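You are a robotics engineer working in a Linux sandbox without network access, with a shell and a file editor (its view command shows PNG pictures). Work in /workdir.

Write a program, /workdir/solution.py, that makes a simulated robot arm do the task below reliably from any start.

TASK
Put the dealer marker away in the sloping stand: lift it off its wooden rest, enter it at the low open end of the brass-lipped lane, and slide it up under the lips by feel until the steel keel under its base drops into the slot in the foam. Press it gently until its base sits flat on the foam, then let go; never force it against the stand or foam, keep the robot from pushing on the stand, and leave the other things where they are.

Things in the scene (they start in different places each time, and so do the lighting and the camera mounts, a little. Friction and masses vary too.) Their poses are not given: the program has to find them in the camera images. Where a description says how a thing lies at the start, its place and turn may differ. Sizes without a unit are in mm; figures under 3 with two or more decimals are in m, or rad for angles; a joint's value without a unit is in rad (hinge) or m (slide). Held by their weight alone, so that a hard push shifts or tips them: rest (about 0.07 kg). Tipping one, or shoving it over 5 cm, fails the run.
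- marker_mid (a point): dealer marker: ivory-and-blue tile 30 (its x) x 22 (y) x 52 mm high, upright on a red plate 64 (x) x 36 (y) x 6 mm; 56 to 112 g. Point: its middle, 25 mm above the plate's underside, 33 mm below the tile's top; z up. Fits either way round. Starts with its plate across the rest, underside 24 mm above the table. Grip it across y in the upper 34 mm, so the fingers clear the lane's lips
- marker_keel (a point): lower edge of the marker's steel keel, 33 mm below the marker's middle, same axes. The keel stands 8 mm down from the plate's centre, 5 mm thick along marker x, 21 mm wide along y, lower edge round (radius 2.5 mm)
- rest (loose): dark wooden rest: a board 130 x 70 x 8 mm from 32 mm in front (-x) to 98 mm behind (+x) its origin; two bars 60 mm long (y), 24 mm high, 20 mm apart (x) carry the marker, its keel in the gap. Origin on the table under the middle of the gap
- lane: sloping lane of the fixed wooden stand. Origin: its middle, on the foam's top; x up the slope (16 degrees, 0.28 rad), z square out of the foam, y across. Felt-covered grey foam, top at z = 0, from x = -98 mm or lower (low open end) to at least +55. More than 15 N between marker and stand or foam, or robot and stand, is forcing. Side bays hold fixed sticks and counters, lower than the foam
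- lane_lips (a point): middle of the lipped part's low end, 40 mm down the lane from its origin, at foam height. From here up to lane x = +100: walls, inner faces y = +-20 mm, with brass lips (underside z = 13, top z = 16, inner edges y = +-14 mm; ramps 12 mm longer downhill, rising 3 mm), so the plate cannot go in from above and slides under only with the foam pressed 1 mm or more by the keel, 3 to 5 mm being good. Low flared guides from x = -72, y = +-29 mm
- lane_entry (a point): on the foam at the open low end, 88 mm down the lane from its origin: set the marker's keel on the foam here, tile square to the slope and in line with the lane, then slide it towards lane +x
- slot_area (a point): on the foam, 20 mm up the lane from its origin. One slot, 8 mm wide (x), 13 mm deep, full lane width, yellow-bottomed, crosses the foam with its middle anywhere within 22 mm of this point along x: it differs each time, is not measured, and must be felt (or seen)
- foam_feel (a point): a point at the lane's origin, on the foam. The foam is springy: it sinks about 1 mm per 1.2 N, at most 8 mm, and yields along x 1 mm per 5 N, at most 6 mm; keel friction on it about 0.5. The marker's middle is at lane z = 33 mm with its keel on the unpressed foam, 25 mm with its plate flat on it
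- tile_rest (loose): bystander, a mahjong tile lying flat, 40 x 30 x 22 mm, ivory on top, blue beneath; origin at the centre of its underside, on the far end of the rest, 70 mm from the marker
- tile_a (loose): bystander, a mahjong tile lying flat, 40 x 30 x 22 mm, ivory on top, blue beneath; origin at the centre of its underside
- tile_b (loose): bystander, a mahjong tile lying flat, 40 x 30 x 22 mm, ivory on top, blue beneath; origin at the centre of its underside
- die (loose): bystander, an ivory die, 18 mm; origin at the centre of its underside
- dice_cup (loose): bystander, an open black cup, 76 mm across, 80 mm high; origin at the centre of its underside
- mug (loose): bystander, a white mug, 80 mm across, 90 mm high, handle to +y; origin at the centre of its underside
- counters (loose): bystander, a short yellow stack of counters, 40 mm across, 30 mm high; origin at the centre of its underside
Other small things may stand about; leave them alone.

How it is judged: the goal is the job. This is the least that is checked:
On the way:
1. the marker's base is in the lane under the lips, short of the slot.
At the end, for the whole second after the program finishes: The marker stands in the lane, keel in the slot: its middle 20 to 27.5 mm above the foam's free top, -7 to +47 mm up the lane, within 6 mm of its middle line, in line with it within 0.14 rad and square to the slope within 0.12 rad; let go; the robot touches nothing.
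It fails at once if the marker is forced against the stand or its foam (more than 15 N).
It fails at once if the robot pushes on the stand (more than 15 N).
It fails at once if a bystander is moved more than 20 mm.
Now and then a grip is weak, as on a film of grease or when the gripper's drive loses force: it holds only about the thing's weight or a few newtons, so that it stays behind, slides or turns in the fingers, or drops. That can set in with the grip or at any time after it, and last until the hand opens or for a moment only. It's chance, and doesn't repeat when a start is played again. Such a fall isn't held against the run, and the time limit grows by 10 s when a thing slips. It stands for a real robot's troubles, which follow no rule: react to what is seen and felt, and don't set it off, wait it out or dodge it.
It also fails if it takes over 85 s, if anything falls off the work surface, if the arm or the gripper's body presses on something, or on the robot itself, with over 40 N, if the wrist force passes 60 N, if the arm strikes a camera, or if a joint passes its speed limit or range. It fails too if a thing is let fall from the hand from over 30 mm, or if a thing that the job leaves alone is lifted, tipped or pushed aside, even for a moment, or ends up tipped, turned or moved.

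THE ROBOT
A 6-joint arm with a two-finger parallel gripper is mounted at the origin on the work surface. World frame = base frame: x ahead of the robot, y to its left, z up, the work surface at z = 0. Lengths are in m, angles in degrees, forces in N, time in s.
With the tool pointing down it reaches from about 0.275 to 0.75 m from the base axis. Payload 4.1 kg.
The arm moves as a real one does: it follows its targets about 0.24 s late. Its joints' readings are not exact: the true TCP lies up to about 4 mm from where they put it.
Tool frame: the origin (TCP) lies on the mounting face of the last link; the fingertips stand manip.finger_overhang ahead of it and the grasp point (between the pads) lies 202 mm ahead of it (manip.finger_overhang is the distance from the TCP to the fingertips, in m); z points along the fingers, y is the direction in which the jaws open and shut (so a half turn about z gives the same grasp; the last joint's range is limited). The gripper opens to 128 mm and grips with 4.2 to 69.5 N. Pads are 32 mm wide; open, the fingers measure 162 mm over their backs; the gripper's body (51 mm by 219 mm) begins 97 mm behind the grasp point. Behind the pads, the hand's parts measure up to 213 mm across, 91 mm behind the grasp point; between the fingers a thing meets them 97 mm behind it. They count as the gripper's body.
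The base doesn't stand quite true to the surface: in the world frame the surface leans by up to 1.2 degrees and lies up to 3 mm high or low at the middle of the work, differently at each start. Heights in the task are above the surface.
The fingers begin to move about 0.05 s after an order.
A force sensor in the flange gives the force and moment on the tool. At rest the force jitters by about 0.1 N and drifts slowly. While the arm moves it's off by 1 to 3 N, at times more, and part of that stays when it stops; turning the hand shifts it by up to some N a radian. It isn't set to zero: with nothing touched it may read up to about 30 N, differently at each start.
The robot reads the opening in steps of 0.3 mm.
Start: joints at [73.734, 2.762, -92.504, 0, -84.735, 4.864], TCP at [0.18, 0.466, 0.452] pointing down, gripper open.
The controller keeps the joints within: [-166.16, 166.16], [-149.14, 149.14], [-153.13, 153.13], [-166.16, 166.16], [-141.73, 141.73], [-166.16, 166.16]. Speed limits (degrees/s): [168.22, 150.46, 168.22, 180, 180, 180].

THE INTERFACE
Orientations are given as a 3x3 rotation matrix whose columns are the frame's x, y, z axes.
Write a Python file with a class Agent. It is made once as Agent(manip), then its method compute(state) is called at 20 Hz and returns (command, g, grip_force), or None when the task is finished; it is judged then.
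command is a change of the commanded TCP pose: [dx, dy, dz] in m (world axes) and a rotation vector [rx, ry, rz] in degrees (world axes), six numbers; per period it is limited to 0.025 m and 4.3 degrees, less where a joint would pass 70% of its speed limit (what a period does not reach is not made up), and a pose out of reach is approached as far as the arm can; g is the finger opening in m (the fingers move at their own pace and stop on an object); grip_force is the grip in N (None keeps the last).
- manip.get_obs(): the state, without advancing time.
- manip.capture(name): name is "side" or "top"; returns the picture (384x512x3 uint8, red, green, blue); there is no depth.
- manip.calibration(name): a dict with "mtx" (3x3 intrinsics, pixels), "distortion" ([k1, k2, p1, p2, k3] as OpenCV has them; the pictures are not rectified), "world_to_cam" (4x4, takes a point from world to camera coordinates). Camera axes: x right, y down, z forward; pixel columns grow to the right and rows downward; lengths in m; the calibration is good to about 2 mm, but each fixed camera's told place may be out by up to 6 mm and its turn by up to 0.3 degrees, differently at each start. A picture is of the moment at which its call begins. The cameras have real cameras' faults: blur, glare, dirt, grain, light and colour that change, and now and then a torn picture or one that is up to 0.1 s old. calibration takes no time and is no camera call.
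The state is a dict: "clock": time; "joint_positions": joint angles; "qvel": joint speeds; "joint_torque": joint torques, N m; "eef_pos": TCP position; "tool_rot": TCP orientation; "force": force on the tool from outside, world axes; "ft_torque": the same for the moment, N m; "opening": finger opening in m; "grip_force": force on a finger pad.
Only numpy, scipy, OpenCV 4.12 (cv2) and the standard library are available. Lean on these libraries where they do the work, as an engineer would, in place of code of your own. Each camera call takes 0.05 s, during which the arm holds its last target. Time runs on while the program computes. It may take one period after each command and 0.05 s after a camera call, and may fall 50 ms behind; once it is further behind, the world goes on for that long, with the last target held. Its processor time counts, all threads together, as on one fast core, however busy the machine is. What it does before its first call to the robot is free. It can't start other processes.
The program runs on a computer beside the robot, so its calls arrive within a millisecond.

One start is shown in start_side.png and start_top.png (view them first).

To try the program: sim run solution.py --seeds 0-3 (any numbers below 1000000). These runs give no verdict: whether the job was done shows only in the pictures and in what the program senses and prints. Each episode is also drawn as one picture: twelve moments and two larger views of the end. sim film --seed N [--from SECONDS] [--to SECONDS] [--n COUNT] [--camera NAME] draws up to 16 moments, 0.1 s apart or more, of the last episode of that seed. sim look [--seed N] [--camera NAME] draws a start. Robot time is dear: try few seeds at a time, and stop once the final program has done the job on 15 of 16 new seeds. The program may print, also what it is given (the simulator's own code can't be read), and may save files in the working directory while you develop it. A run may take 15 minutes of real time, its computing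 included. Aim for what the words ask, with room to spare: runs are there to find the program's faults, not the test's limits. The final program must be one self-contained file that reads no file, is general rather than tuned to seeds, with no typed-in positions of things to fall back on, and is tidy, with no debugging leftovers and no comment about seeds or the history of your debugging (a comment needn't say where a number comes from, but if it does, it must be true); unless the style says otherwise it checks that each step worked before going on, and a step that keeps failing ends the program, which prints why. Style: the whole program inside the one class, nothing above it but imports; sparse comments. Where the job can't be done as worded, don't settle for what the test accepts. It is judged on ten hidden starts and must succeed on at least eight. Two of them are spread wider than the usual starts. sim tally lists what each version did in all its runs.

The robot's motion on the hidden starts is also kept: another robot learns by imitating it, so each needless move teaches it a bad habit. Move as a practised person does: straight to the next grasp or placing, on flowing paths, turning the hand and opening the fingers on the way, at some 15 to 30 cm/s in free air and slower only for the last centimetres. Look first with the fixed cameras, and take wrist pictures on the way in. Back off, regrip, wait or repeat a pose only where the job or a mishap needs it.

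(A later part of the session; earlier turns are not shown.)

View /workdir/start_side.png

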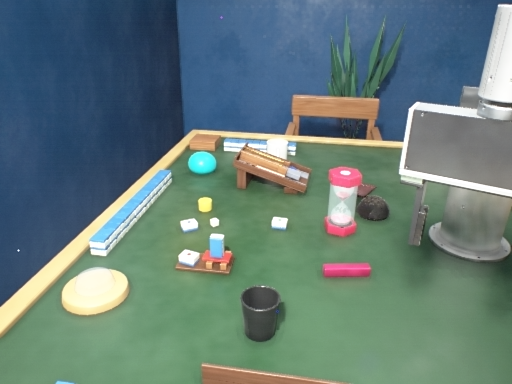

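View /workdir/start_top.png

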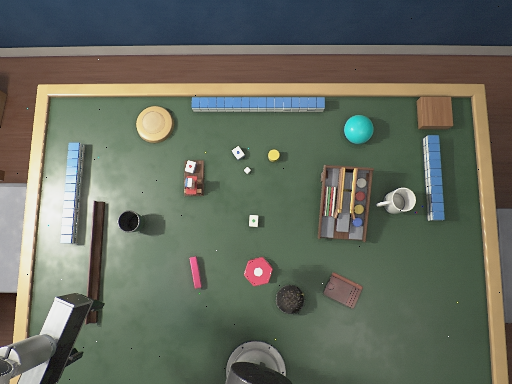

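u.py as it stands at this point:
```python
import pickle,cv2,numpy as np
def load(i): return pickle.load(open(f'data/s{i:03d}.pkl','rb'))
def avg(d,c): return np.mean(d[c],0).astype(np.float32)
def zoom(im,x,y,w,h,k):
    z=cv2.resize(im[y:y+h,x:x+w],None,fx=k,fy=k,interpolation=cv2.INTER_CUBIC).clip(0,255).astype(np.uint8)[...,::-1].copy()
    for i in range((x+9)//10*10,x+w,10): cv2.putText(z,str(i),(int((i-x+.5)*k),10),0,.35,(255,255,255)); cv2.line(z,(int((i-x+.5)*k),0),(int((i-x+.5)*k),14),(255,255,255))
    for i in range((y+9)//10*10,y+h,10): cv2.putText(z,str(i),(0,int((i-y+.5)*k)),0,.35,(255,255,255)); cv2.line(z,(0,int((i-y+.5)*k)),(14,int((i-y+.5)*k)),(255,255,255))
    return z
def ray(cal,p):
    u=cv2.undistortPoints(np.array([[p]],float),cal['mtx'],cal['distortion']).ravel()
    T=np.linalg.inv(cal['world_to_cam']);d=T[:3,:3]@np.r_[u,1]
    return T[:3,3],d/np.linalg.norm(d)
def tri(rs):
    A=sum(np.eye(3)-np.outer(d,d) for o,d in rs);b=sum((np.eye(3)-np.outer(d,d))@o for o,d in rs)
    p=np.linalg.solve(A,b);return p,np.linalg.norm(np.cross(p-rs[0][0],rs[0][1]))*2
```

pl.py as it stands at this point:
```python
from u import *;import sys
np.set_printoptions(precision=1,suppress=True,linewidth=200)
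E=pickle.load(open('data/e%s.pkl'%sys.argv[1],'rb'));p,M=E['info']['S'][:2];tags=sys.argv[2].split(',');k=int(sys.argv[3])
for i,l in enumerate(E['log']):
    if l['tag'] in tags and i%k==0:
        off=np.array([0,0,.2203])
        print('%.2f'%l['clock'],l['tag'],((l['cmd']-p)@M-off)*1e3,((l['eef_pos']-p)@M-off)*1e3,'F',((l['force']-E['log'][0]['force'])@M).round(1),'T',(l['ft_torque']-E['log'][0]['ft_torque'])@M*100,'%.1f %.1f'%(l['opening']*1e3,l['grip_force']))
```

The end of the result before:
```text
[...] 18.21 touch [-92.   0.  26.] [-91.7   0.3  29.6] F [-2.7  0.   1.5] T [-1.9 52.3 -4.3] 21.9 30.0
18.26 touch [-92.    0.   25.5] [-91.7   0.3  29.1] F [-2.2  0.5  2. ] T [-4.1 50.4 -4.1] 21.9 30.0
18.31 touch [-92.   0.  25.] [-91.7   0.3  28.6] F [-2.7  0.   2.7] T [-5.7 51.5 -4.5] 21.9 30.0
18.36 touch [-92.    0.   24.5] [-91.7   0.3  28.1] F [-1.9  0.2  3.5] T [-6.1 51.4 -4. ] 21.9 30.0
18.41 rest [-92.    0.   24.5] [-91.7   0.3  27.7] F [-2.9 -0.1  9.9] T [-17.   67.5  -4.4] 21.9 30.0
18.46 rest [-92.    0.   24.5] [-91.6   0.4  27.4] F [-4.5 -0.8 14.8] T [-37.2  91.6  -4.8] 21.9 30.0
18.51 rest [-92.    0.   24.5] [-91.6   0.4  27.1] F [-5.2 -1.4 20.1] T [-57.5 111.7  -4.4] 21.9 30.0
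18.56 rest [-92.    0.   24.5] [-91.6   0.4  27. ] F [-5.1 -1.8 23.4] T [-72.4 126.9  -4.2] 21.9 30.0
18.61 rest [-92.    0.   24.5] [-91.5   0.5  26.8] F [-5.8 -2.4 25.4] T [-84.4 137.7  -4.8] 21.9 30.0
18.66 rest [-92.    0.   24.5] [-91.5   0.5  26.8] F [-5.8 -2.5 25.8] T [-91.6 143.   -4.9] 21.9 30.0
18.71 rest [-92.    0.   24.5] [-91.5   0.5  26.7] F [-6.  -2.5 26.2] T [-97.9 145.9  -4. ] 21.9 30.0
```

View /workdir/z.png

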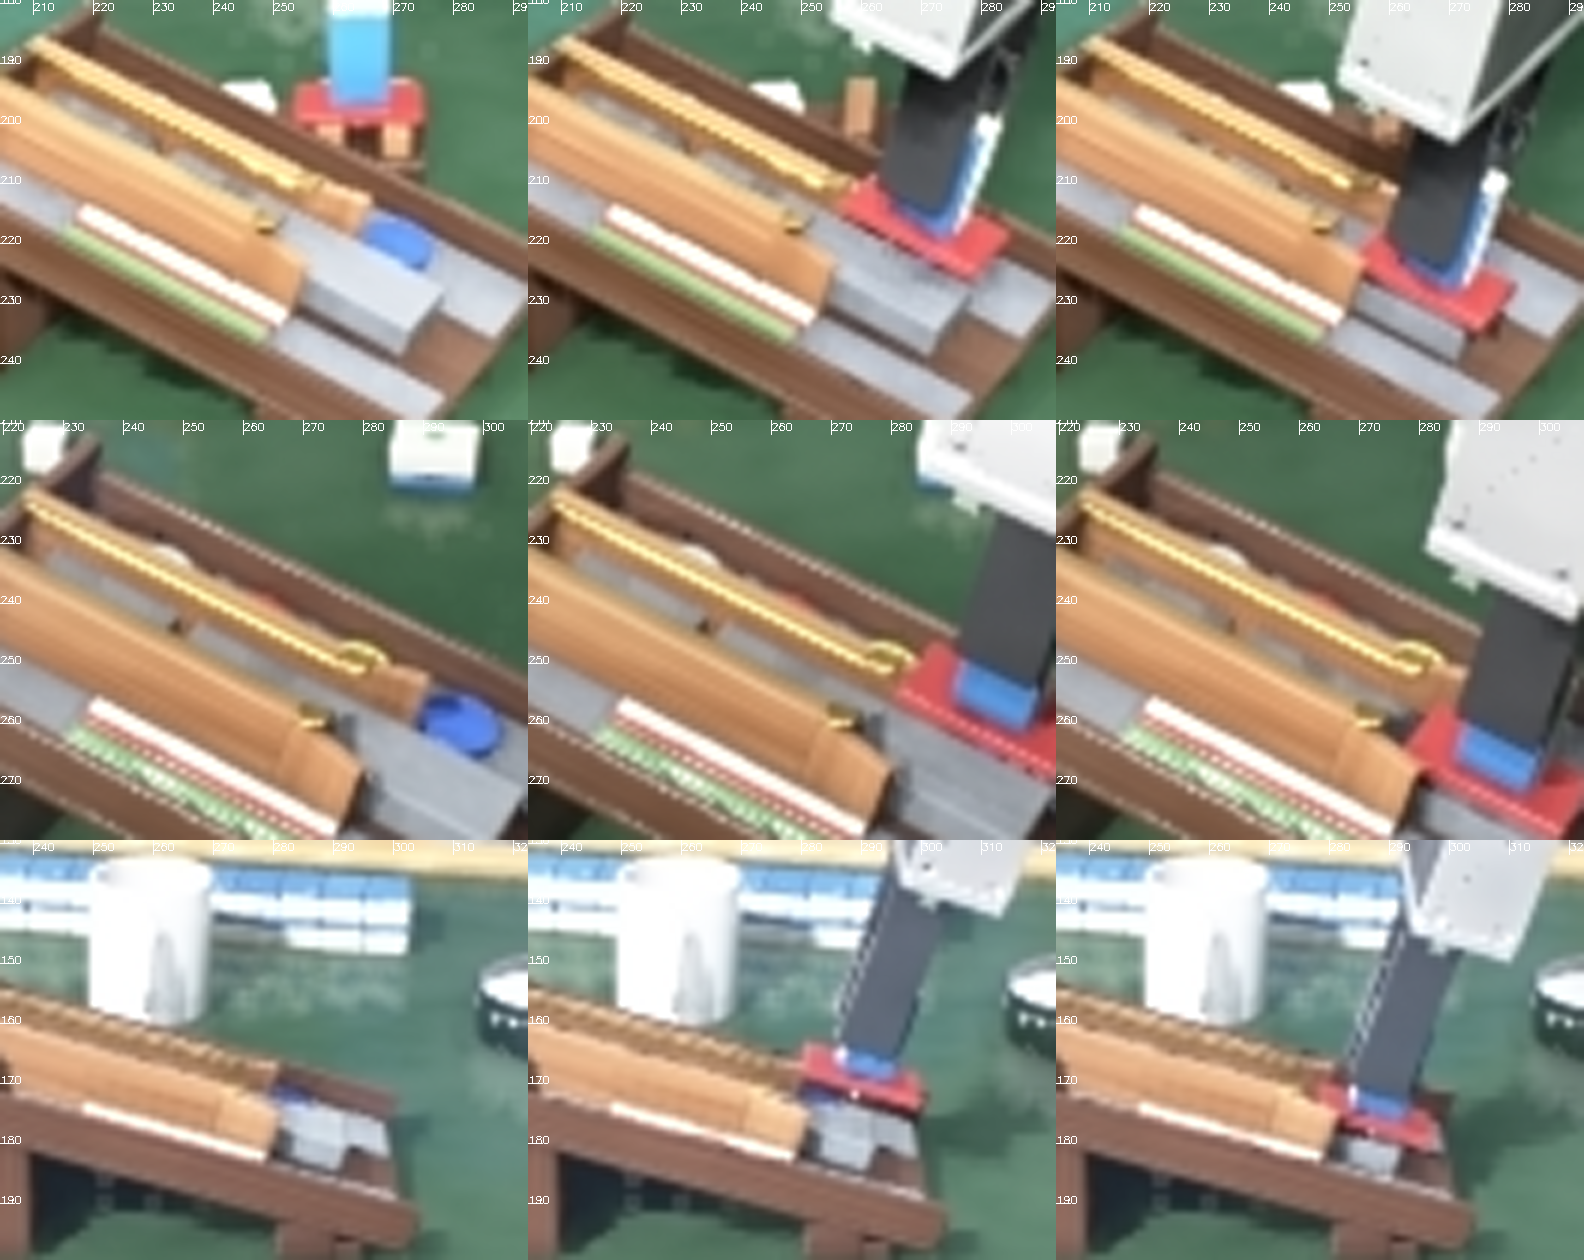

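```bash
cd /workdir; cat > solution.py <<'E'
from itertools import product
from types import SimpleNamespace

import cv2
import numpy as np
from scipy.interpolate import BSpline
from scipy.spatial import ConvexHull
from scipy.spatial.transform import Rotation, Slerp


class Agent:
    """Finds marker and stand by fitting solid models to the pictures, then slides the marker home by feel.

    Poses are 4x4 matrices. The hand frame lies at the grasp point, z back along the fingers, y across the jaws.
    """

    DT = 0.05
    SLOPE = 0.28
    LANE_HEIGHT = 0.075
    MARKER_HEIGHT = 0.049
    ENTRY = -0.088
    ON_FOAM = 0.033
    SEATED = 0.025
    HOVER = 0.020
    CRUISE = 0.165
    GRASP_HEIGHT = 0.017
    TILE = 0.022
    OPEN = 0.064
    GRIP = 40.0
    FOAM = 1200.0
    PRESS = 2.8
    FLANGE = np.array([[1, 0, 0, 0], [0, -1, 0, 0], [0, 0, -1, 0.202], [0, 0, 0, 1]])
    # RGB to two colour differences and a little brightness, so that shadows count for little.
    OPPONENT = np.float32([[1, 0, 0.15], [-1, 0.7, 0.2], [0, -0.7, 0.1]])
    WOOD, OAK, BRASS, GREY = (115, 80, 65), (190, 140, 90), (235, 195, 110), (140, 140, 145)
    RED, IVORY, BLUE, YELLOW = (195, 75, 75), (235, 235, 230), (85, 125, 205), (205, 195, 85)
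    GREEN, FELT, DARK = (70, 160, 90), (80, 110, 85), (60, 60, 55)

    class Mishap(Exception):
        """A step went wrong, and may work from a fresh grip."""

    class Failure(Exception):
        """The job cannot go on."""

    def __init__(self, manip):
        cv2.setNumThreads(1)
        self.manip = manip
        self.build_models()
        self.jaws = self.OPEN
        self.steps = self.job()

    def compute(self, state):
        self.state = state
        try:
            return next(self.steps, None)
        except self.Failure as why:
            print("Stopped:", why)
            return None

    # The job

    def job(self):
        self.target = self.hand()
        marker = self.survey()
        yield from self.pick(marker)
        yield from self.carry()
        yield from self.set_down()
        yield from self.slide()
        yield from self.seat()
        yield from self.let_go()
        found = self.look_for_marker(self.lane @ self.pose([self.slot, 0, self.SEATED]))
        self.note('final', found)

    def note(self, *a):
        pass

    def pick(self, marker):
        self.grip = self.pose([0, 0, self.GRASP_HEIGHT], pitch=-self.lean())
        grasp = marker @ self.grip
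        self.jaws = self.OPEN
        above = grasp[:3, 3] + 0.12 * grasp[:3, 2]
        yield from self.glide([above + 0.03 * grasp[:3, 2], grasp[:3, 3] + 0.05 * grasp[:3, 2]], grasp)
        yield from self.settle(0.004)
        self.jaws = 0.0
        for _ in range(20):
            yield self.command(self.target)
            if self.state["grip_force"] > 0.8 * self.GRIP:
                break
        self.check_grip()

    def lean(self):
        """Backward lean of the hand on the marker that lets the top camera see the plate at the entry."""
        x, _, z = (np.linalg.inv(self.lane) @ self.cameras["top"].pose)[:3, 3]
        return np.clip(0.25 - np.arctan2(x - self.ENTRY, z), 0, 0.2)

    def check_grip(self):
        if abs(self.state["opening"] - self.TILE) > 0.003:
            raise self.Mishap("the marker is not between the fingers")

    def carry(self):
        hover = self.lane @ self.pose([self.ENTRY, 0, self.ON_FOAM + self.HOVER])
        goal = hover @ self.grip
        start = self.target[:3, 3]
        height = self.CRUISE + self.GRASP_HEIGHT
        via = [start + [0, 0, 0.03], np.r_[start[:2], height],
               goal[:3, 3] + hover[:3, 2] * (height - goal[2, 3]), goal[:3, 3] + 0.02 * hover[:3, 2]]
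        yield from self.glide(via, goal, watch=self.check_grip)
        yield from self.settle(0.002)
        found = self.look_for_marker(hover)
        self.note('hover', found)
        if found is None:
            raise self.Mishap("the marker is not to be seen in the hand")
        self.grip = np.linalg.inv(found) @ self.seen_hand

    def set_down(self):
        forces = []

        def tare():
            self.check_grip()
            forces.append(self.state["force"])

        goal = self.lane @ self.pose([self.ENTRY, 0, self.ON_FOAM + 0.004]) @ self.grip
        yield from self.glide([], goal, speed=0.03, watch=tare)
        self.zero = np.mean(forces, axis=0)
        for _ in range(80):
            at, force = self.feel()
            if force[2] > 0.6 * self.PRESS and self.lead()[2] > -0.002:
                return
            yield self.comply(0.0, self.press_speed(force))
        raise self.Mishap("the keel found no foam")

    def press_speed(self, force):
        """Speed square to the foam that ends at the wanted pressure, allowing for the travel still under way."""
        return np.clip(((force[2] - self.PRESS) / self.FOAM - self.lead()[2]) * 5, -0.007, 0.008)

    def slide(self):
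        loads = []
        for _ in range(600):
            at, force = self.feel()
            loads.append(force[2])
            to_slot = self.slot - at[0]
            if to_slot < 0.008 and (max(loads[-2:]) < 0.4 * self.PRESS or force[0] < -5):
                return
            if to_slot < -0.008:
                raise self.Mishap("the keel did not drop into the slot")
            speed = min(np.interp(at[0], [-0.074, -0.064], [0.009, 0.028]),
                        np.interp(to_slot, [0.008, 0.018], [0.007, 0.028]))
            speed *= np.interp(np.hypot(min(force[0] + 1.5, 0), force[1]), [2, 5], [1, 0])
            gain = 1 if force[2] > 5 else 0.3
            yield self.comply(speed, gain * self.press_speed(force))
        raise self.Mishap("the marker jams in the lane")

    def seat(self):
        level = self.feel()[0][2]
        yield self.comply(-0.5 * self.lead()[0] / self.DT, 0)
        for _ in range(80):
            at, force = self.feel()
            if level - at[2] > 0.005 and force[2] > 0.7 * self.PRESS:
                return
            ease = np.clip(force[0] - np.clip(force[0], -1, 1), -3, 3) * 0.0007
            yield self.comply(ease, self.press_speed(force))
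        raise self.Mishap("the plate does not come down on the foam")

    def let_go(self):
        self.jaws = 0.045
        for _ in range(10):
            yield self.command(self.target)
            if self.state["opening"] > self.TILE + 0.006:
                break
        yield from self.glide([], self.target @ self.pose([0, 0, 0.07]))
        yield from self.settle(0.01)

    # Motion and touch

    @staticmethod
    def pose(position, yaw=0.0, pitch=0.0, roll=0.0):
        pose = np.eye(4)
        pose[:3, :3] = Rotation.from_euler("ZYX", [yaw, pitch, roll]).as_matrix()
        pose[:3, 3] = position
        return pose

    def hand(self, state=None):
        state = state or self.state
        flange = self.pose(state["eef_pos"])
        flange[:3, :3] = state["tool_rot"]
        return flange @ np.linalg.inv(self.FLANGE)

    def command(self, target):
        old, new = self.target @ self.FLANGE, target @ self.FLANGE
        self.target = target
        turn = Rotation.from_matrix(new[:3, :3] @ old[:3, :3].T).as_rotvec(degrees=True)
        return np.r_[new[:3, 3] - old[:3, 3], turn], self.jaws, self.GRIP

    def glide(self, via, goal, speed=0.28, watch=None):
        """One rounded path past the via points, turning the hand on the way."""
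        points = np.array([self.target[:3, 3], *via, goal[:3, 3]])
        degree = min(2, len(points) - 1)
        knots = np.r_[[0] * degree, np.linspace(0, 1, len(points) - degree + 1), [1] * degree]
        path = BSpline(knots, points, degree)(np.linspace(0, 1, 300))
        along = np.r_[0, np.cumsum(np.linalg.norm(np.diff(path, axis=0), axis=1) + 1e-9)]
        ends = Rotation.from_matrix([self.target[:3, :3], goal[:3, :3]])
        speed = min(speed, 0.5 * along[-1] / ((ends[0].inv() * ends[1]).magnitude() + 1e-6))
        pace = np.minimum(speed, np.sqrt(np.minimum(1.2 * along, 0.6 * (along[-1] - along))))
        times = np.r_[0, np.cumsum(2 * np.diff(along) / (pace[1:] + pace[:-1]))]
        turn = Slerp([0, 1], ends)
        straight = min(0.03, 0.2 * along[-1]) if via else 0
        for t in np.linspace(0, times[-1], int(times[-1] / self.DT) + 2)[1:]:
            s = np.interp(t, times, along)
            u = np.interp(s, [straight, along[-1] - straight], [0, 1])
            target = self.pose([np.interp(s, along, axis) for axis in path.T])
            target[:3, :3] = turn(u * u * (3 - 2 * u)).as_matrix()
            yield self.command(target)
            if watch:
                watch()

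    def settle(self, within):
        for _ in range(20):
            if np.linalg.norm((self.hand() - self.target)[:3, 3]) < within:
                return
            yield self.command(self.target)
        raise self.Failure("the arm does not reach its target")

    def feel(self):
        """The held marker's place and the force on it, in the lane's frame."""
        self.check_grip()
        at = (np.linalg.inv(self.lane) @ self.hand() @ np.linalg.inv(self.grip))[:3, 3]
        return at, (self.state["force"] - self.zero) @ self.lane[:3, :3]

    def lead(self):
        """How far the target is ahead of the hand, in the lane's frame."""
        return (self.target - self.hand())[:3, 3] @ self.lane[:3, :3]

    def comply(self, along, up):
        """One step at these speeds in the lane, giving way to its walls."""
        side = self.feel()[1][1]
        give = np.clip((side - np.clip(side, -1.5, 1.5)) * 0.001, -0.005, 0.005)
        return self.command(self.pose(self.lane[:3, :3] @ [along, give, up] * self.DT) @ self.target)

    # Models: lists of convex solids, sizes in mm

    def solid(self, corners, colour):
        corners = np.array(corners) / 1000
        planes = np.unique(ConvexHull(corners).equations.round(6), axis=0)
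        return SimpleNamespace(corners=corners, planes=np.float32(planes), colour=colour)

    def box(self, x, y, z, colour):
        return self.solid(list(product(x, y, z)), colour)

    def build_models(self):
        box = self.box
        self.tray = [box((-149, 104), (-74, 74), (-30, -21), self.WOOD),
                     box((100, 104.5), (-80.5, 80.5), (-30, 14.5), self.WOOD)]
        for s in (1, -1):
            ramp = [(x, s * y, z + up) for x, up in ((-52, 3), (-40, 0)) for y in (14, 26.4) for z in (13, 16)]
            guide = [(x, s * (y + out), z) for x, y in ((-72, 29), (-40, 20)) for out in (0, 4) for z in (-21, 15)]
            self.tray += [box((-149, 100), (s * 74, s * 80.5), (-30, 1), self.WOOD),
                          box((-145, 100), (s * 26.5, s * 70.5), (-21, -16), self.GREY),
                          box((-40, 100), (s * 20, s * 26.4), (-21, 16), self.OAK),
                          box((-40, 100), (s * 14, s * 20), (13, 16), self.BRASS),
                          self.solid(ramp, self.BRASS), self.solid(guide, self.OAK)]
        for i, colour in enumerate((self.BLUE, self.YELLOW, self.RED, self.IVORY)):
            self.tray.append(self.solid([(45.3 * i - 84.3 + 16 * np.cos(a), 16 * np.sin(a) - 50, z)
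                                         for a in np.arange(10) * np.pi / 5 for z in (-16, -9)], colour))
        for i, colour in enumerate((self.IVORY, self.RED, self.GREEN, self.IVORY, self.RED)):
            self.tray.append(box((-68.5, 31.3), (34.3 + 8.3 * i, 40.3 + 8.3 * i), (-16, -6), colour))
        self.marker = [box((-32, 32), (-18, 18), (-25, -19), self.RED),
                       box((-2.5, 2.5), (-10.5, 10.5), (-33, -25), self.GREY),
                       box((-15, 15), (-11, 4), (-19, 33), self.IVORY),
                       box((-15, 15), (4, 11), (-19, 33), self.BLUE)]
        self.rest = [box((-32, 98), (-35, 35), (-49, -41), self.WOOD),
                     box((-22, -10), (-30, 30), (-41, -25), self.OAK),
                     box((10, 22), (-30, 30), (-41, -25), self.OAK)]
        self.rest_tile = [box((50, 90), (-15, 15), (-41, -19), self.IVORY)]

    def foam(self, slot):
        """The foam strip, which lies further up the lane the further up its slot is."""
        x = 1000 * slot
        return [self.box((x - 141, x - 4), (-19, 19), (-16, 0), self.GREY),
                self.box((x + 4, x + 62), (-19, 19), (-16, 0), self.GREY),
                self.box((x - 4, x + 4), (-19, 19), (-16, -13), self.DARK)]

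    def gripper(self, opening):
        half = 500 * opening
        fingers = [self.box((-17, 17), (s * half, s * (half + 15)), (-12, 97), self.DARK) for s in (1, -1)]
        return fingers + [self.box((-28, 28), (-110, 110), (90, 190), self.GREY)]

    # Vision

    def survey(self):
        """Finds the lane, its slot and the marker; returns the marker's pose."""
        self.cameras = {}
        for name in ("top", "side"):
            told = self.manip.calibration(name)
            self.cameras[name] = SimpleNamespace(matrix=told["mtx"], distortion=told["distortion"],
                                                 pose=np.linalg.inv(told["world_to_cam"]))
        top, side = self.cameras.values()
        self.take_pictures(3)
        for camera in (top, side):
            camera.backdrop = camera.picture

        lane = self.search(self.tray + self.foam(0.02), self.LANE_HEIGHT, -self.SLOPE, "stand")
        self.slot = self.find_slot(lane)
        lane, lane_seen = self.triangulate(self.tray + self.foam(self.slot), lane)
        marker = self.search(self.marker + self.rest + self.rest_tile, self.MARKER_HEIGHT, 0, "marker")
        marker, marker_seen = self.triangulate(self.marker + self.rest, marker)

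        # A height error common to both is mostly the cameras'; their difference is the table's lean.
        drop = 0.75 * (lane[2, 3] - self.LANE_HEIGHT + marker[2, 3] - self.MARKER_HEIGHT) / 2
        lane[2, 3] -= drop
        marker[2, 3] -= drop
        self.lane = lane
        # From here on both cameras are placed so that they agree about the lane.
        for camera, seen in zip((top, side), lane_seen):
            camera.pose[:3, 3] += lane[:3, 3] - seen
        return marker

    def take_pictures(self, count):
        shots = [[self.manip.capture(name) for name in self.cameras] for _ in range(count)]
        for camera, frames in zip(self.cameras.values(), zip(*shots)):
            camera.picture = np.median(np.float32(frames), axis=0) @ self.OPPONENT

    def search(self, model, height, pitch, name):
        """Best match of a model in the top picture: template matching, then a fit of the likeliest places."""
        top = self.cameras["top"]
        level = self.pose(self.on_level(top, top.matrix[:2, 2], height), pitch=pitch)
        view = self.view(top, model, level, margin=40)
        labels, _, colours = self.render(view, model, level)
        template = cv2.resize(colours[labels], None, fx=0.5, fy=0.5, interpolation=cv2.INTER_AREA)
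        centre = self.project(top, level[:3, 3])[0] - view.corner
        outline = np.argwhere(labels > 0)[:, ::-1] / 2
        picture = cv2.pyrDown(top.picture)
        matches = []
        for yaw in np.radians(np.arange(-80, 81, 8)):
            warp = cv2.getRotationMatrix2D(centre, np.degrees(yaw), 1)
            turned = outline @ warp[:, :2].T + warp[:, 2]
            corner = turned.min(0) - 2
            warp[:, 2] -= corner
            patch = cv2.warpAffine(template, warp, (np.ptp(turned, axis=0) + 4).astype(int),
                                   borderMode=cv2.BORDER_REPLICATE)
            scores = cv2.matchTemplate(picture, cv2.pyrDown(patch), cv2.TM_CCOEFF_NORMED)
            for _ in range(2):
                _, score, _, at = cv2.minMaxLoc(scores)
                cv2.circle(scores, at, 10, -1, -1)
                matches.append((score, self.on_level(top, 2 * np.array(at) + centre - corner, height), yaw))
        matches.sort(key=lambda match: -match[0])
        fits = []
        for score, place, yaw in matches:
            if score > matches[0][0] - 0.2 and all(np.linalg.norm(place - p[:3, 3]) > 0.04 for p, _ in fits):
                guess = self.pose(place, yaw, pitch)
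                fits.append(self.fit([self.view(top, model, guess)], model, guess, np.eye(3)[:2], [[0, 0, 1]]))
            if len(fits) == 4:
                break
        pose, quality = max(fits, key=lambda fit: fit[1])
        self.note('search', name, [round(float(q), 2) for _, q in fits])
        if quality < 0.45:
            raise self.Failure(f"the {name} is not to be found in the top picture")
        return pose

    def find_slot(self, lane):
        view = self.view(self.cameras["top"], self.foam(0.02), lane, margin=10)

        def misfit(slot):
            return np.sum((self.paint(view, self.tray + self.foam(slot), lane).picture - view.picture) ** 2)

        slot = min(np.arange(-0.003, 0.044, 0.003), key=misfit)
        return min(slot + np.array([-0.001, 0, 0.001]), key=misfit)

    def triangulate(self, model, pose):
        """Fits each picture on its own; returns the pose where the sight lines meet, and its place on each."""
        origins, sights = [], []
        seen = pose
        for camera, turns in zip(self.cameras.values(), ([[0, 0, 1]], [])):
            view = self.view(camera, model, seen, margin=10)
            if not turns:
                seen = self.shift_to_match(view, model, seen, 7)
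            seen, quality = self.fit([view], model, seen, camera.pose[:3, :2].T, turns)
            self.note('tri', quality)
            sight = seen[:3, 3] - camera.pose[:3, 3]
            origins.append(camera.pose[:3, 3])
            sights.append(sight / np.linalg.norm(sight))
        reach = np.linalg.lstsq(np.c_[sights[0], -sights[1]], origins[1] - origins[0], rcond=None)[0]
        places = [origin + r * sight for origin, r, sight in zip(origins, reach, sights)]
        seen[:3, 3] = np.mean(places, axis=0)
        return seen, places

    def look_for_marker(self, guess):
        """The marker's pose near a guess, with the hand in view; None if it is not there."""
        self.take_pictures(1)
        self.seen_hand = self.hand(self.manip.get_obs())
        return self.find_near(guess)

    def find_near(self, guess):
        views = [self.view(camera, self.marker, guess, margin=12) for camera in self.cameras.values()]
        top, side = views
        for view in views:
            view.backdrop = view.camera.backdrop[view.window]
        hand = np.linalg.inv(guess) @ self.seen_hand
        model = self.marker + [self.moved(part, hand) for part in self.gripper(self.state["opening"])]
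        places = [self.shift_to_match(view, model, guess, 7, len(self.marker))[:3, 3] - guess[:3, 3] for view in views]
        rows = np.vstack([view.camera.pose[:3, :2].T for view in views])
        move = np.linalg.lstsq(rows, np.r_[rows[:2] @ places[0], rows[2:] @ places[1]], rcond=None)[0]
        self.note('coarse', np.round(np.array(places) * 1e3, 1))
        pose, quality = self.fit(views, model, self.pose(move) @ guess, np.eye(3), [], len(self.marker))
        self.note('near', quality)
        self.dbg = views, model, pose
        return pose if quality > 0.4 else None

    def moved(self, part, pose):
        return self.solid(1000 * (part.corners @ pose[:3, :3].T + pose[:3, 3]), part.colour)

    @staticmethod
    def project(camera, points):
        local = (np.reshape(points, (-1, 3)) - camera.pose[:3, 3]) @ camera.pose[:3, :3]
        return cv2.projectPoints(local, np.zeros(3), np.zeros(3), camera.matrix, camera.distortion)[0][:, 0]

    @staticmethod
    def rays(camera, pixels):
        flat = cv2.undistortPoints(np.reshape(pixels, (-1, 1, 2)).astype(float), camera.matrix, camera.distortion)
        return np.c_[flat[:, 0], np.ones(len(flat))] @ camera.pose[:3, :3].T

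    def on_level(self, camera, pixel, height):
        ray = self.rays(camera, pixel)[0]
        return camera.pose[:3, 3] + ray * (height - camera.pose[2, 3]) / ray[2]

    def view(self, camera, model, pose, margin=6):
        """The part of a picture around a model, with 2x2 rays to a pixel."""
        pixels = self.project(camera, np.vstack([part.corners for part in model]) @ pose[:3, :3].T + pose[:3, 3])
        size = np.array(camera.picture.shape[1::-1])
        low = np.clip(pixels.min(0) - margin, 0, size - 8).astype(int)
        high = np.clip(pixels.max(0) + margin + 1, low + 8, size).astype(int)
        grid = np.dstack(np.meshgrid(*[np.arange(2 * a, 2 * b) / 2 - 0.25 for a, b in zip(low, high)]))
        window = np.s_[low[1]:high[1], low[0]:high[0]]
        return SimpleNamespace(camera=camera, corner=low, window=window, picture=camera.picture[window],
                               rays=np.float32(self.rays(camera, grid)).reshape(*grid.shape[:2], 3),
                               backdrop=None, weights=None)

    def render(self, view, model, pose):
        """Casts the rays: the face each meets (0 for none, then three to a solid), its depth, the faces' colours."""
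        rays = view.rays @ np.float32(pose[:3, :3])
        eye = np.float32((view.camera.pose[:3, 3] - pose[:3, 3]) @ pose[:3, :3])
        depth = np.full(rays.shape[:2], 99, np.float32)
        labels = np.zeros(rays.shape[:2], int)
        for i, part in enumerate(model):
            pixels = 2 * (self.project(view.camera, part.corners @ pose[:3, :3].T + pose[:3, 3]) - view.corner)
            low, high = np.maximum([pixels.min(0) - 1, pixels.max(0) + 3], 0).astype(int)
            box = np.s_[low[1]:high[1], low[0]:high[0]]
            normals = part.planes[:, :3]
            outside = normals @ eye + part.planes[:, 3]
            nearness = -np.tensordot(normals, rays[box], (1, 2)) / outside[:, None, None]
            front = outside > 0
            entry = nearness[front].min(0)
            hit = (entry > nearness[~front].max(0)) & (entry * depth[box] > 1)
            depth[box][hit] = 1 / entry[hit]
            labels[box][hit] = 1 + 3 * i + np.abs(normals[front]).argmax(1)[nearness[front].argmin(0)[hit]]
        colours = np.float32([self.FELT] + [part.colour for part in model for _ in range(3)])
        return labels, depth, colours @ self.OPPONENT

    def paint(self, view, model, pose, own=None):
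        """The model as the camera would see it, each face in the colour that best explains the picture.

        Solids after the first `own` only hide the others.
        """
        labels, depth, colours = self.render(view, model, pose)
        hidden = labels > 3 * (own or len(model))
        depth[hidden] = 99
        depth = cv2.erode(depth[::2, ::2], np.ones((5, 5)))
        used = (depth < 99) & (cv2.dilate(np.uint8(hidden), np.ones((4, 4)))[::2, ::2] == 0)
        faces = np.union1d([0], labels)
        rows, columns = used.shape
        cells = (np.arange(2 * rows) // 2 * columns)[:, None] + np.arange(2 * columns) // 2
        cover = np.bincount((cells * len(faces) + np.searchsorted(faces, labels)).ravel(),
                            minlength=used.size * len(faces))
        cover = cv2.GaussianBlur(np.float32(cover / 4).reshape(rows, columns, -1), (3, 3), 0.6)
        cover = cover.reshape(rows, columns, -1)
        backdrop = np.zeros_like(view.picture)
        prior = colours[faces]
        if view.backdrop is not None:
            clear = used & (cover[..., 0] > 0.9)
            old = view.backdrop[clear] - (view.backdrop[clear].mean(0) if clear.any() else 0)
            backdrop = view.backdrop * np.clip(np.sum(old * view.picture[clear]) / (np.sum(old * old) + 1), 0, 1.5)
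        weights = np.float32(used if view.weights is None else used * view.weights).reshape(-1, 1)
        shares = cover.reshape(used.size, -1)
        observed = (view.picture - cover[..., :1] * backdrop).reshape(-1, 3)
        prior = np.c_[prior, np.ones(len(faces))]
        prior = prior @ np.linalg.lstsq(shares @ prior * weights, observed * weights, rcond=None)[0]
        weighted = (shares * weights).T
        colours = np.linalg.solve(weighted @ shares + 0.7 * np.eye(len(faces)), weighted @ observed + 0.7 * prior)
        front = np.float32(cover @ colours)
        slopes = [(cv2.Sobel(front, -1, *axis, ksize=1) + cv2.Sobel(cover[..., 0], -1, *axis, ksize=1)[..., None]
                   * backdrop) / 2 for axis in ((1, 0), (0, 1))]
        return SimpleNamespace(picture=front + cover[..., :1] * backdrop, slopes=slopes, depth=depth, used=used)

    def shift_to_match(self, view, model, pose, reach, own=None):
        """Moves a pose across the line of sight, by up to `reach` pixels, to where its colours match best."""
        labels, _, colours = self.render(view, model, pose)
        last = 3 * (own or len(model))
        colours[0] = np.float32(self.GREY) @ self.OPPONENT / 2
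        mask = cv2.dilate(np.uint8((labels > 0) & (labels <= last)), np.ones((7, 7)))[::2, ::2]
        template = cv2.resize(colours[labels], None, fx=0.5, fy=0.5, interpolation=cv2.INTER_AREA)
        picture = cv2.copyMakeBorder(view.picture, *[reach] * 4, cv2.BORDER_REPLICATE)
        scores = np.nan_to_num(cv2.matchTemplate(picture, template, cv2.TM_CCOEFF_NORMED, mask=mask))
        shift = np.array(cv2.minMaxLoc(scores)[3]) - reach
        camera = view.camera
        distance = (pose - camera.pose)[:3, 3] @ camera.pose[:3, 2]
        return self.pose(camera.pose[:3, :2] @ shift * distance / camera.matrix[0, 0]) @ pose

    def fit(self, views, model, pose, shifts, turns, own=None):
        """Robust Gauss-Newton fit along and about the given world axes; also the share of the picture explained."""
        for _ in range(10):
            rows, errors, explained = [], [], []
            for view in views:
                painted = self.paint(view, model, pose, own)
                used = painted.used
                if used.sum() < 20:
                    explained.append(0.0)
                    continue
                error = view.picture - painted.picture
                square = np.sum(error ** 2, axis=2)
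                scale = 2 * np.median(square[used]) + 1
                view.weights = 1 / (1 + square / scale)
                weight = np.sqrt(view.weights[used] / scale)[:, None]
                explained.append(1 - square[used].mean() / view.picture[used].var(0).sum())
                camera, depth, rays = view.camera, painted.depth[used, None], view.rays[::2, ::2][used]
                arms = camera.pose[:3, 3] + rays * depth - pose[:3, 3]
                across, down = [slope[used] for slope in painted.slopes]
                columns = []
                for motion in [*shifts, *[np.cross(axis, arms) for axis in turns]]:
                    motion = np.broadcast_to(motion, arms.shape) @ camera.pose[:3, :3]
                    flow = (motion - rays @ camera.pose[:3, :3] * motion[:, 2:]) * camera.matrix[0, 0] / depth
                    columns.append((-(across * flow[:, :1] + down * flow[:, 1:2]) * weight).ravel())
                rows.append(np.transpose(columns))
                errors.append((error[used] * weight).ravel())
            if not rows:
                break
            jacobian = np.vstack(rows)
            damping = np.diag([3e5] * len(shifts) + [100] * len(turns))
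            step = 1.3 * np.linalg.solve(jacobian.T @ jacobian + damping, jacobian.T @ np.concatenate(errors))
            move, turn = step[:len(shifts)] @ shifts, step[len(shifts):] @ np.reshape(turns, (-1, 3))
            pose = self.pose(move) @ pose
            pose[:3, :3] = Rotation.from_rotvec(turn).as_matrix() @ pose[:3, :3]
            if np.linalg.norm(move) < 1e-4 and np.linalg.norm(turn) < 0.002:
                break
        self.note('expl', np.round(explained, 2))
        return pose, max(explained)
E
cat > off.py <<'E'
from u import *;import solution,time,sys
np.set_printoptions(precision=1,suppress=True,linewidth=200)
class Fake:
    def __init__(s,cal,im,st): s.cal,s.im,s.st,s.i=cal,im,st,0
    def calibration(s,c): return s.cal[c]
    def capture(s,c):
        s.i+=1;return s.im[c][(s.i//2)%len(s.im[c])]
    def get_obs(s): return s.st
def inv(im): return cv2.resize((im@np.linalg.inv(solution.Agent.OPPONENT)).clip(0,255).astype(np.uint8)[...,::-1],(200,200),interpolation=cv2.INTER_CUBIC)
def dbg(a):
    views,model,pose=a.dbg;r=[]
    for v in views:
        p=a.paint(v,model,pose,4);r+=[inv(v.picture),inv(p.picture*np.where(p.used,1,.4)[...,None])]
    return np.hstack(r)
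if __name__=='__main__':
  for i in range(24):
    d=load(i);a=solution.Agent(Fake({c:d[c+'_cal'] for c in('top','side')},d,d['st']));N=[]
    a.note=lambda *x:N.append(x[1:]) if x[0] in('search',) else N.append(round(float(x[1]),2)) if x[0]=='tri' else 0
    t=time.time();m=a.survey();print(i,a.lane[:3,3]*1e3,m[:3,3]*1e3,'%.1f %.1f slot %.0f lean %.0f t %.2f'%(*[np.degrees(np.arctan2(q[1,0],q[0,0])) for q in(a.lane,m)],a.slot*1e3,np.degrees(a.lean()),time.time()-t),N)
  rows=[]
  for n in('12537380','12749470','12532498'):
    E=pickle.load(open('data/e%s.pkl'%n,'rb'));f=Fake(E['cal'],E['pics'][0][2],None);a=solution.Agent(f);a.survey();a.note=print;row=[]
    for t,st,im in E['pics']:
        if t in('entry','end'):
            f.im,f.st,a.state=im,st,st;g=a.hand()@a.pose([0,0,-.0183]);r=a.look_for_marker(g)
            print(n,t,(np.linalg.inv(a.lane)@g)[:3,3]*1e3,(np.linalg.inv(a.lane)@a.dbg[2])[:3,3]*1e3);row.append(dbg(a))
    rows.append(np.hstack(row))
  cv2.imwrite('z.png',np.vstack(rows))
E
OMP_NUM_THREADS=1 python3 off.py
```

View /workdir/z.png

```text
0 [618.2 101.3  75.5] [573.6 -91.2  45.9] -17.0 5.2 slot 21 lean 2 t 1.14 [('stand', [0.79]), 0.81, 0.73, ('marker', [0.81, 0.3]), 0.57, 0.74]
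1 [ 635.5 -167.8   74.4] [581.3 318.6  50.2] 15.5 -18.4 slot 15 lean 2 t 0.82 [('stand', [0.87]), 0.9, 0.73, ('marker', [0.81, 0.23, 0.32, 0.56]), 0.68, 0.67]
2 [557.9 300.1  77.4] [ 551.7 -188.5   45.5] -14.3 -36.9 slot 28 lean 0 t 0.79 [('stand', [0.77]), 0.79, 0.79, ('marker', [0.83]), 0.62, 0.76]
3 [ 521.  -228.7   72.2] [644.4  96.4  50.5] 2.7 -11.2 slot 26 lean 0 t 0.82 [('stand', [0.83]), 0.84, 0.66, ('marker', [0.8, 0.27, 0.27]), 0.64, 0.7]
4 [577.2 274.5  74.1] [ 513.2 -119.2   49.5] -14.6 5.5 slot 38 lean 0 t 1.06 [('stand', [0.78]), 0.8, 0.78, ('marker', [0.74, 0.25]), 0.62, 0.71]
5 [ 626.4 -254.3   70.2] [607.3 239.6  52.7] -7.8 -37.6 slot 20 lean 6 t 0.82 [('stand', [0.84]), 0.84, 0.56, ('marker', [0.75, 0.25, 0.22]), 0.67, 0.76]
6 [518.6 269.9  75.6] [ 686.  -110.2   49.8] -4.5 -17.1 slot 6 lean 0 t 0.96 [('stand', [0.76]), 0.81, 0.82, ('marker', [0.67, 0.28]), 0.54, 0.77]
7 [ 563.4 -105.9   72. ] [645.9 142.9  52.2] -9.7 10.0 slot 32 lean 3 t 0.91 [('stand', [0.77]), 0.79, 0.73, ('marker', [0.81, 0.33]), 0.61, 0.75]
8 [569.5 255.4  74.5] [ 586.5 -276.6   51.6] 9.8 -12.9 slot 24 lean 4 t 1.01 [('stand', [0.77]), 0.78, 0.83, ('marker', [0.76, 0.36, 0.32]), 0.59, 0.61]
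9 [ 618.  -164.5   73.1] [667.9 174.4  44.7] 9.5 1.4 slot 30 lean 2 t 0.76 [('stand', [0.74]), 0.75, 0.73, ('marker', [0.67, 0.31]), 0.63, 0.78]
10 [576.9 232.7  76.5] [ 567.5 -245.9   46.3] -12.5 17.7 slot 30 lean 0 t 1.07 [('stand', [0.79]), 0.82, 0.82, ('marker', [0.83, 0.24]), 0.67, 0.62]
11 [546.5 262.4  72.1] [ 648.8 -140.1   50.8] -15.9 -18.4 slot 24 lean 0 t 2.50 [('stand', [0.67, 0.46, 0.31, 0.2]), 0.68, 0.78, ('marker', [0.79, 0.3, 0.33]), 0.73, 0.74]
12 [ 572.9 -209.3   77.2] [619.9 262.   49.5] -11.2 -7.9 slot 38 lean 4 t 1.31 [('stand', [0.84]), 0.86, 0.64, ('marker', [0.74, 0.26, 0.31]), 0.56, 0.67]
13 [ 605.4 -170.9   73.2] [513.7 255.5  52.9] -8.4 -9.7 slot 2 lean 3 t 0.87 [('stand', [0.78]), 0.82, 0.73, ('marker', [0.69, 0.37, 0.22]), 0.54, 0.64]
14 [ 631.5 -159.8   75.9] [640.4 162.5  49.5] 12.7 11.1 slot 27 lean 2 t 0.79 [('stand', [0.83]), 0.84, 0.64, ('marker', [0.8, 0.29, 0.29]), 0.6, 0.78]
15 [571.3 348.5  78.8] [ 546.2 -349.    43.1] -15.8 -6.3 slot 8 lean 0 t 1.49 [('stand', [0.82]), 0.85, 0.77, ('marker', [0.73, 0.22, 0.21]), 0.61, 0.78]
16 [ 586.9 -182.9   78.3] [469.2 308.3  47.2] -5.0 27.2 slot 5 lean 4 t 0.87 [('stand', [0.78]), 0.82, 0.68, ('marker', [0.65, 0.3, 0.29]), 0.59, 0.65]
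17 [606.4 248.6  79.3] [ 468.6 -255.5   47.7] -4.9 5.6 slot 26 lean 3 t 1.36 [('stand', [0.75]), 0.77, 0.72, ('marker', [0.77, 0.24, 0.38]), 0.67, 0.73]
18 [ 540.6 -316.3   72.1] [622.2 282.3  50.7] -14.7 -6.5 slot 27 lean 4 t 1.18 [('stand', [0.84]), 0.85, 0.59, ('marker', [0.27, 0.71, 0.1]), 0.64, 0.75]
19 [ 619.1 -209.3   73.5] [472.  260.1  52.1] -15.1 -14.8 slot 17 lean 6 t 1.23 [('stand', [0.82]), 0.83, 0.7, ('marker', [0.83, 0.26, 0.31, 0.1]), 0.61, 0.77]
20 [ 524.3 -356.2   76.3] [683.4 167.8  46.9] 1.0 13.7 slot -2 lean 0 t 0.96 [('stand', [0.81]), 0.83, 0.64, ('marker', [0.74, 0.32, 0.34]), 0.67, 0.75]
21 [542.1 260.4  74.5] [ 604.3 -215.5   49.9] -14.1 -4.8 slot 5 lean 0 t 1.35 [('stand', [0.78]), 0.84, 0.72, ('marker', [0.77, 0.26, 0.1]), 0.63, 0.76]
22 [678.  -82.4  73.5] [507.1 234.3  49.5] 5.2 31.9 slot 2 lean 6 t 1.25 [('stand', [0.86]), 0.89, 0.63, ('marker', [0.81, 0.23]), 0.64, 0.76]
23 [564.8 128.2  73.3] [ 665.6 -152.7   50.2] -13.5 4.0 slot 28 lean 0 t 1.40 [('stand', [0.81]), 0.82, 0.7, ('marker', [0.89, 0.25]), 0.69, 0.65]
coarse [[-3.4  6.6 -0.4]
 [-2.3 -1.5  2.3]]
expl [0.8 0.9]
near 0.8832116
12537380 entry [-92.7   0.   51.8] [-95.    3.8  58.2]
coarse [[-3.5  6.8 -0.4]
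 [-2.3 -1.6  2.3]]
expl [0.8 0.9]
near 0.8673035
12537380 end [-92.    0.1  22.7] [-94.2   4.2  29.2]
coarse [[0.  3.3 0. ]
 [0.  0.  0. ]]
expl [0.9 0.9]
near 0.94687295
12749470 entry [-92.   -0.5  57.1] [-92.4   1.7  57.4]
coarse [[0.  3.4 0. ]
 [0.  0.  0. ]]
expl [0.9 0.9]
near 0.878559
12749470 end [-91.    0.1  28. ] [-91.3   2.7  28.9]
coarse [[ 0.   0.   0. ]
 [-2.8 -2.   3. ]]
expl [0.8 0.9]
near 0.88270044
12532498 entry [-93.8   0.2  47. ] [-94.7   1.6  52.3]
coarse [[ 0.   0.   0. ]
 [-2.9 -2.   3. ]]
expl [0.7 0.8]
near 0.7965316
12532498 end [-93.4   0.   22.4] [-94.8   0.1  27.3]
```

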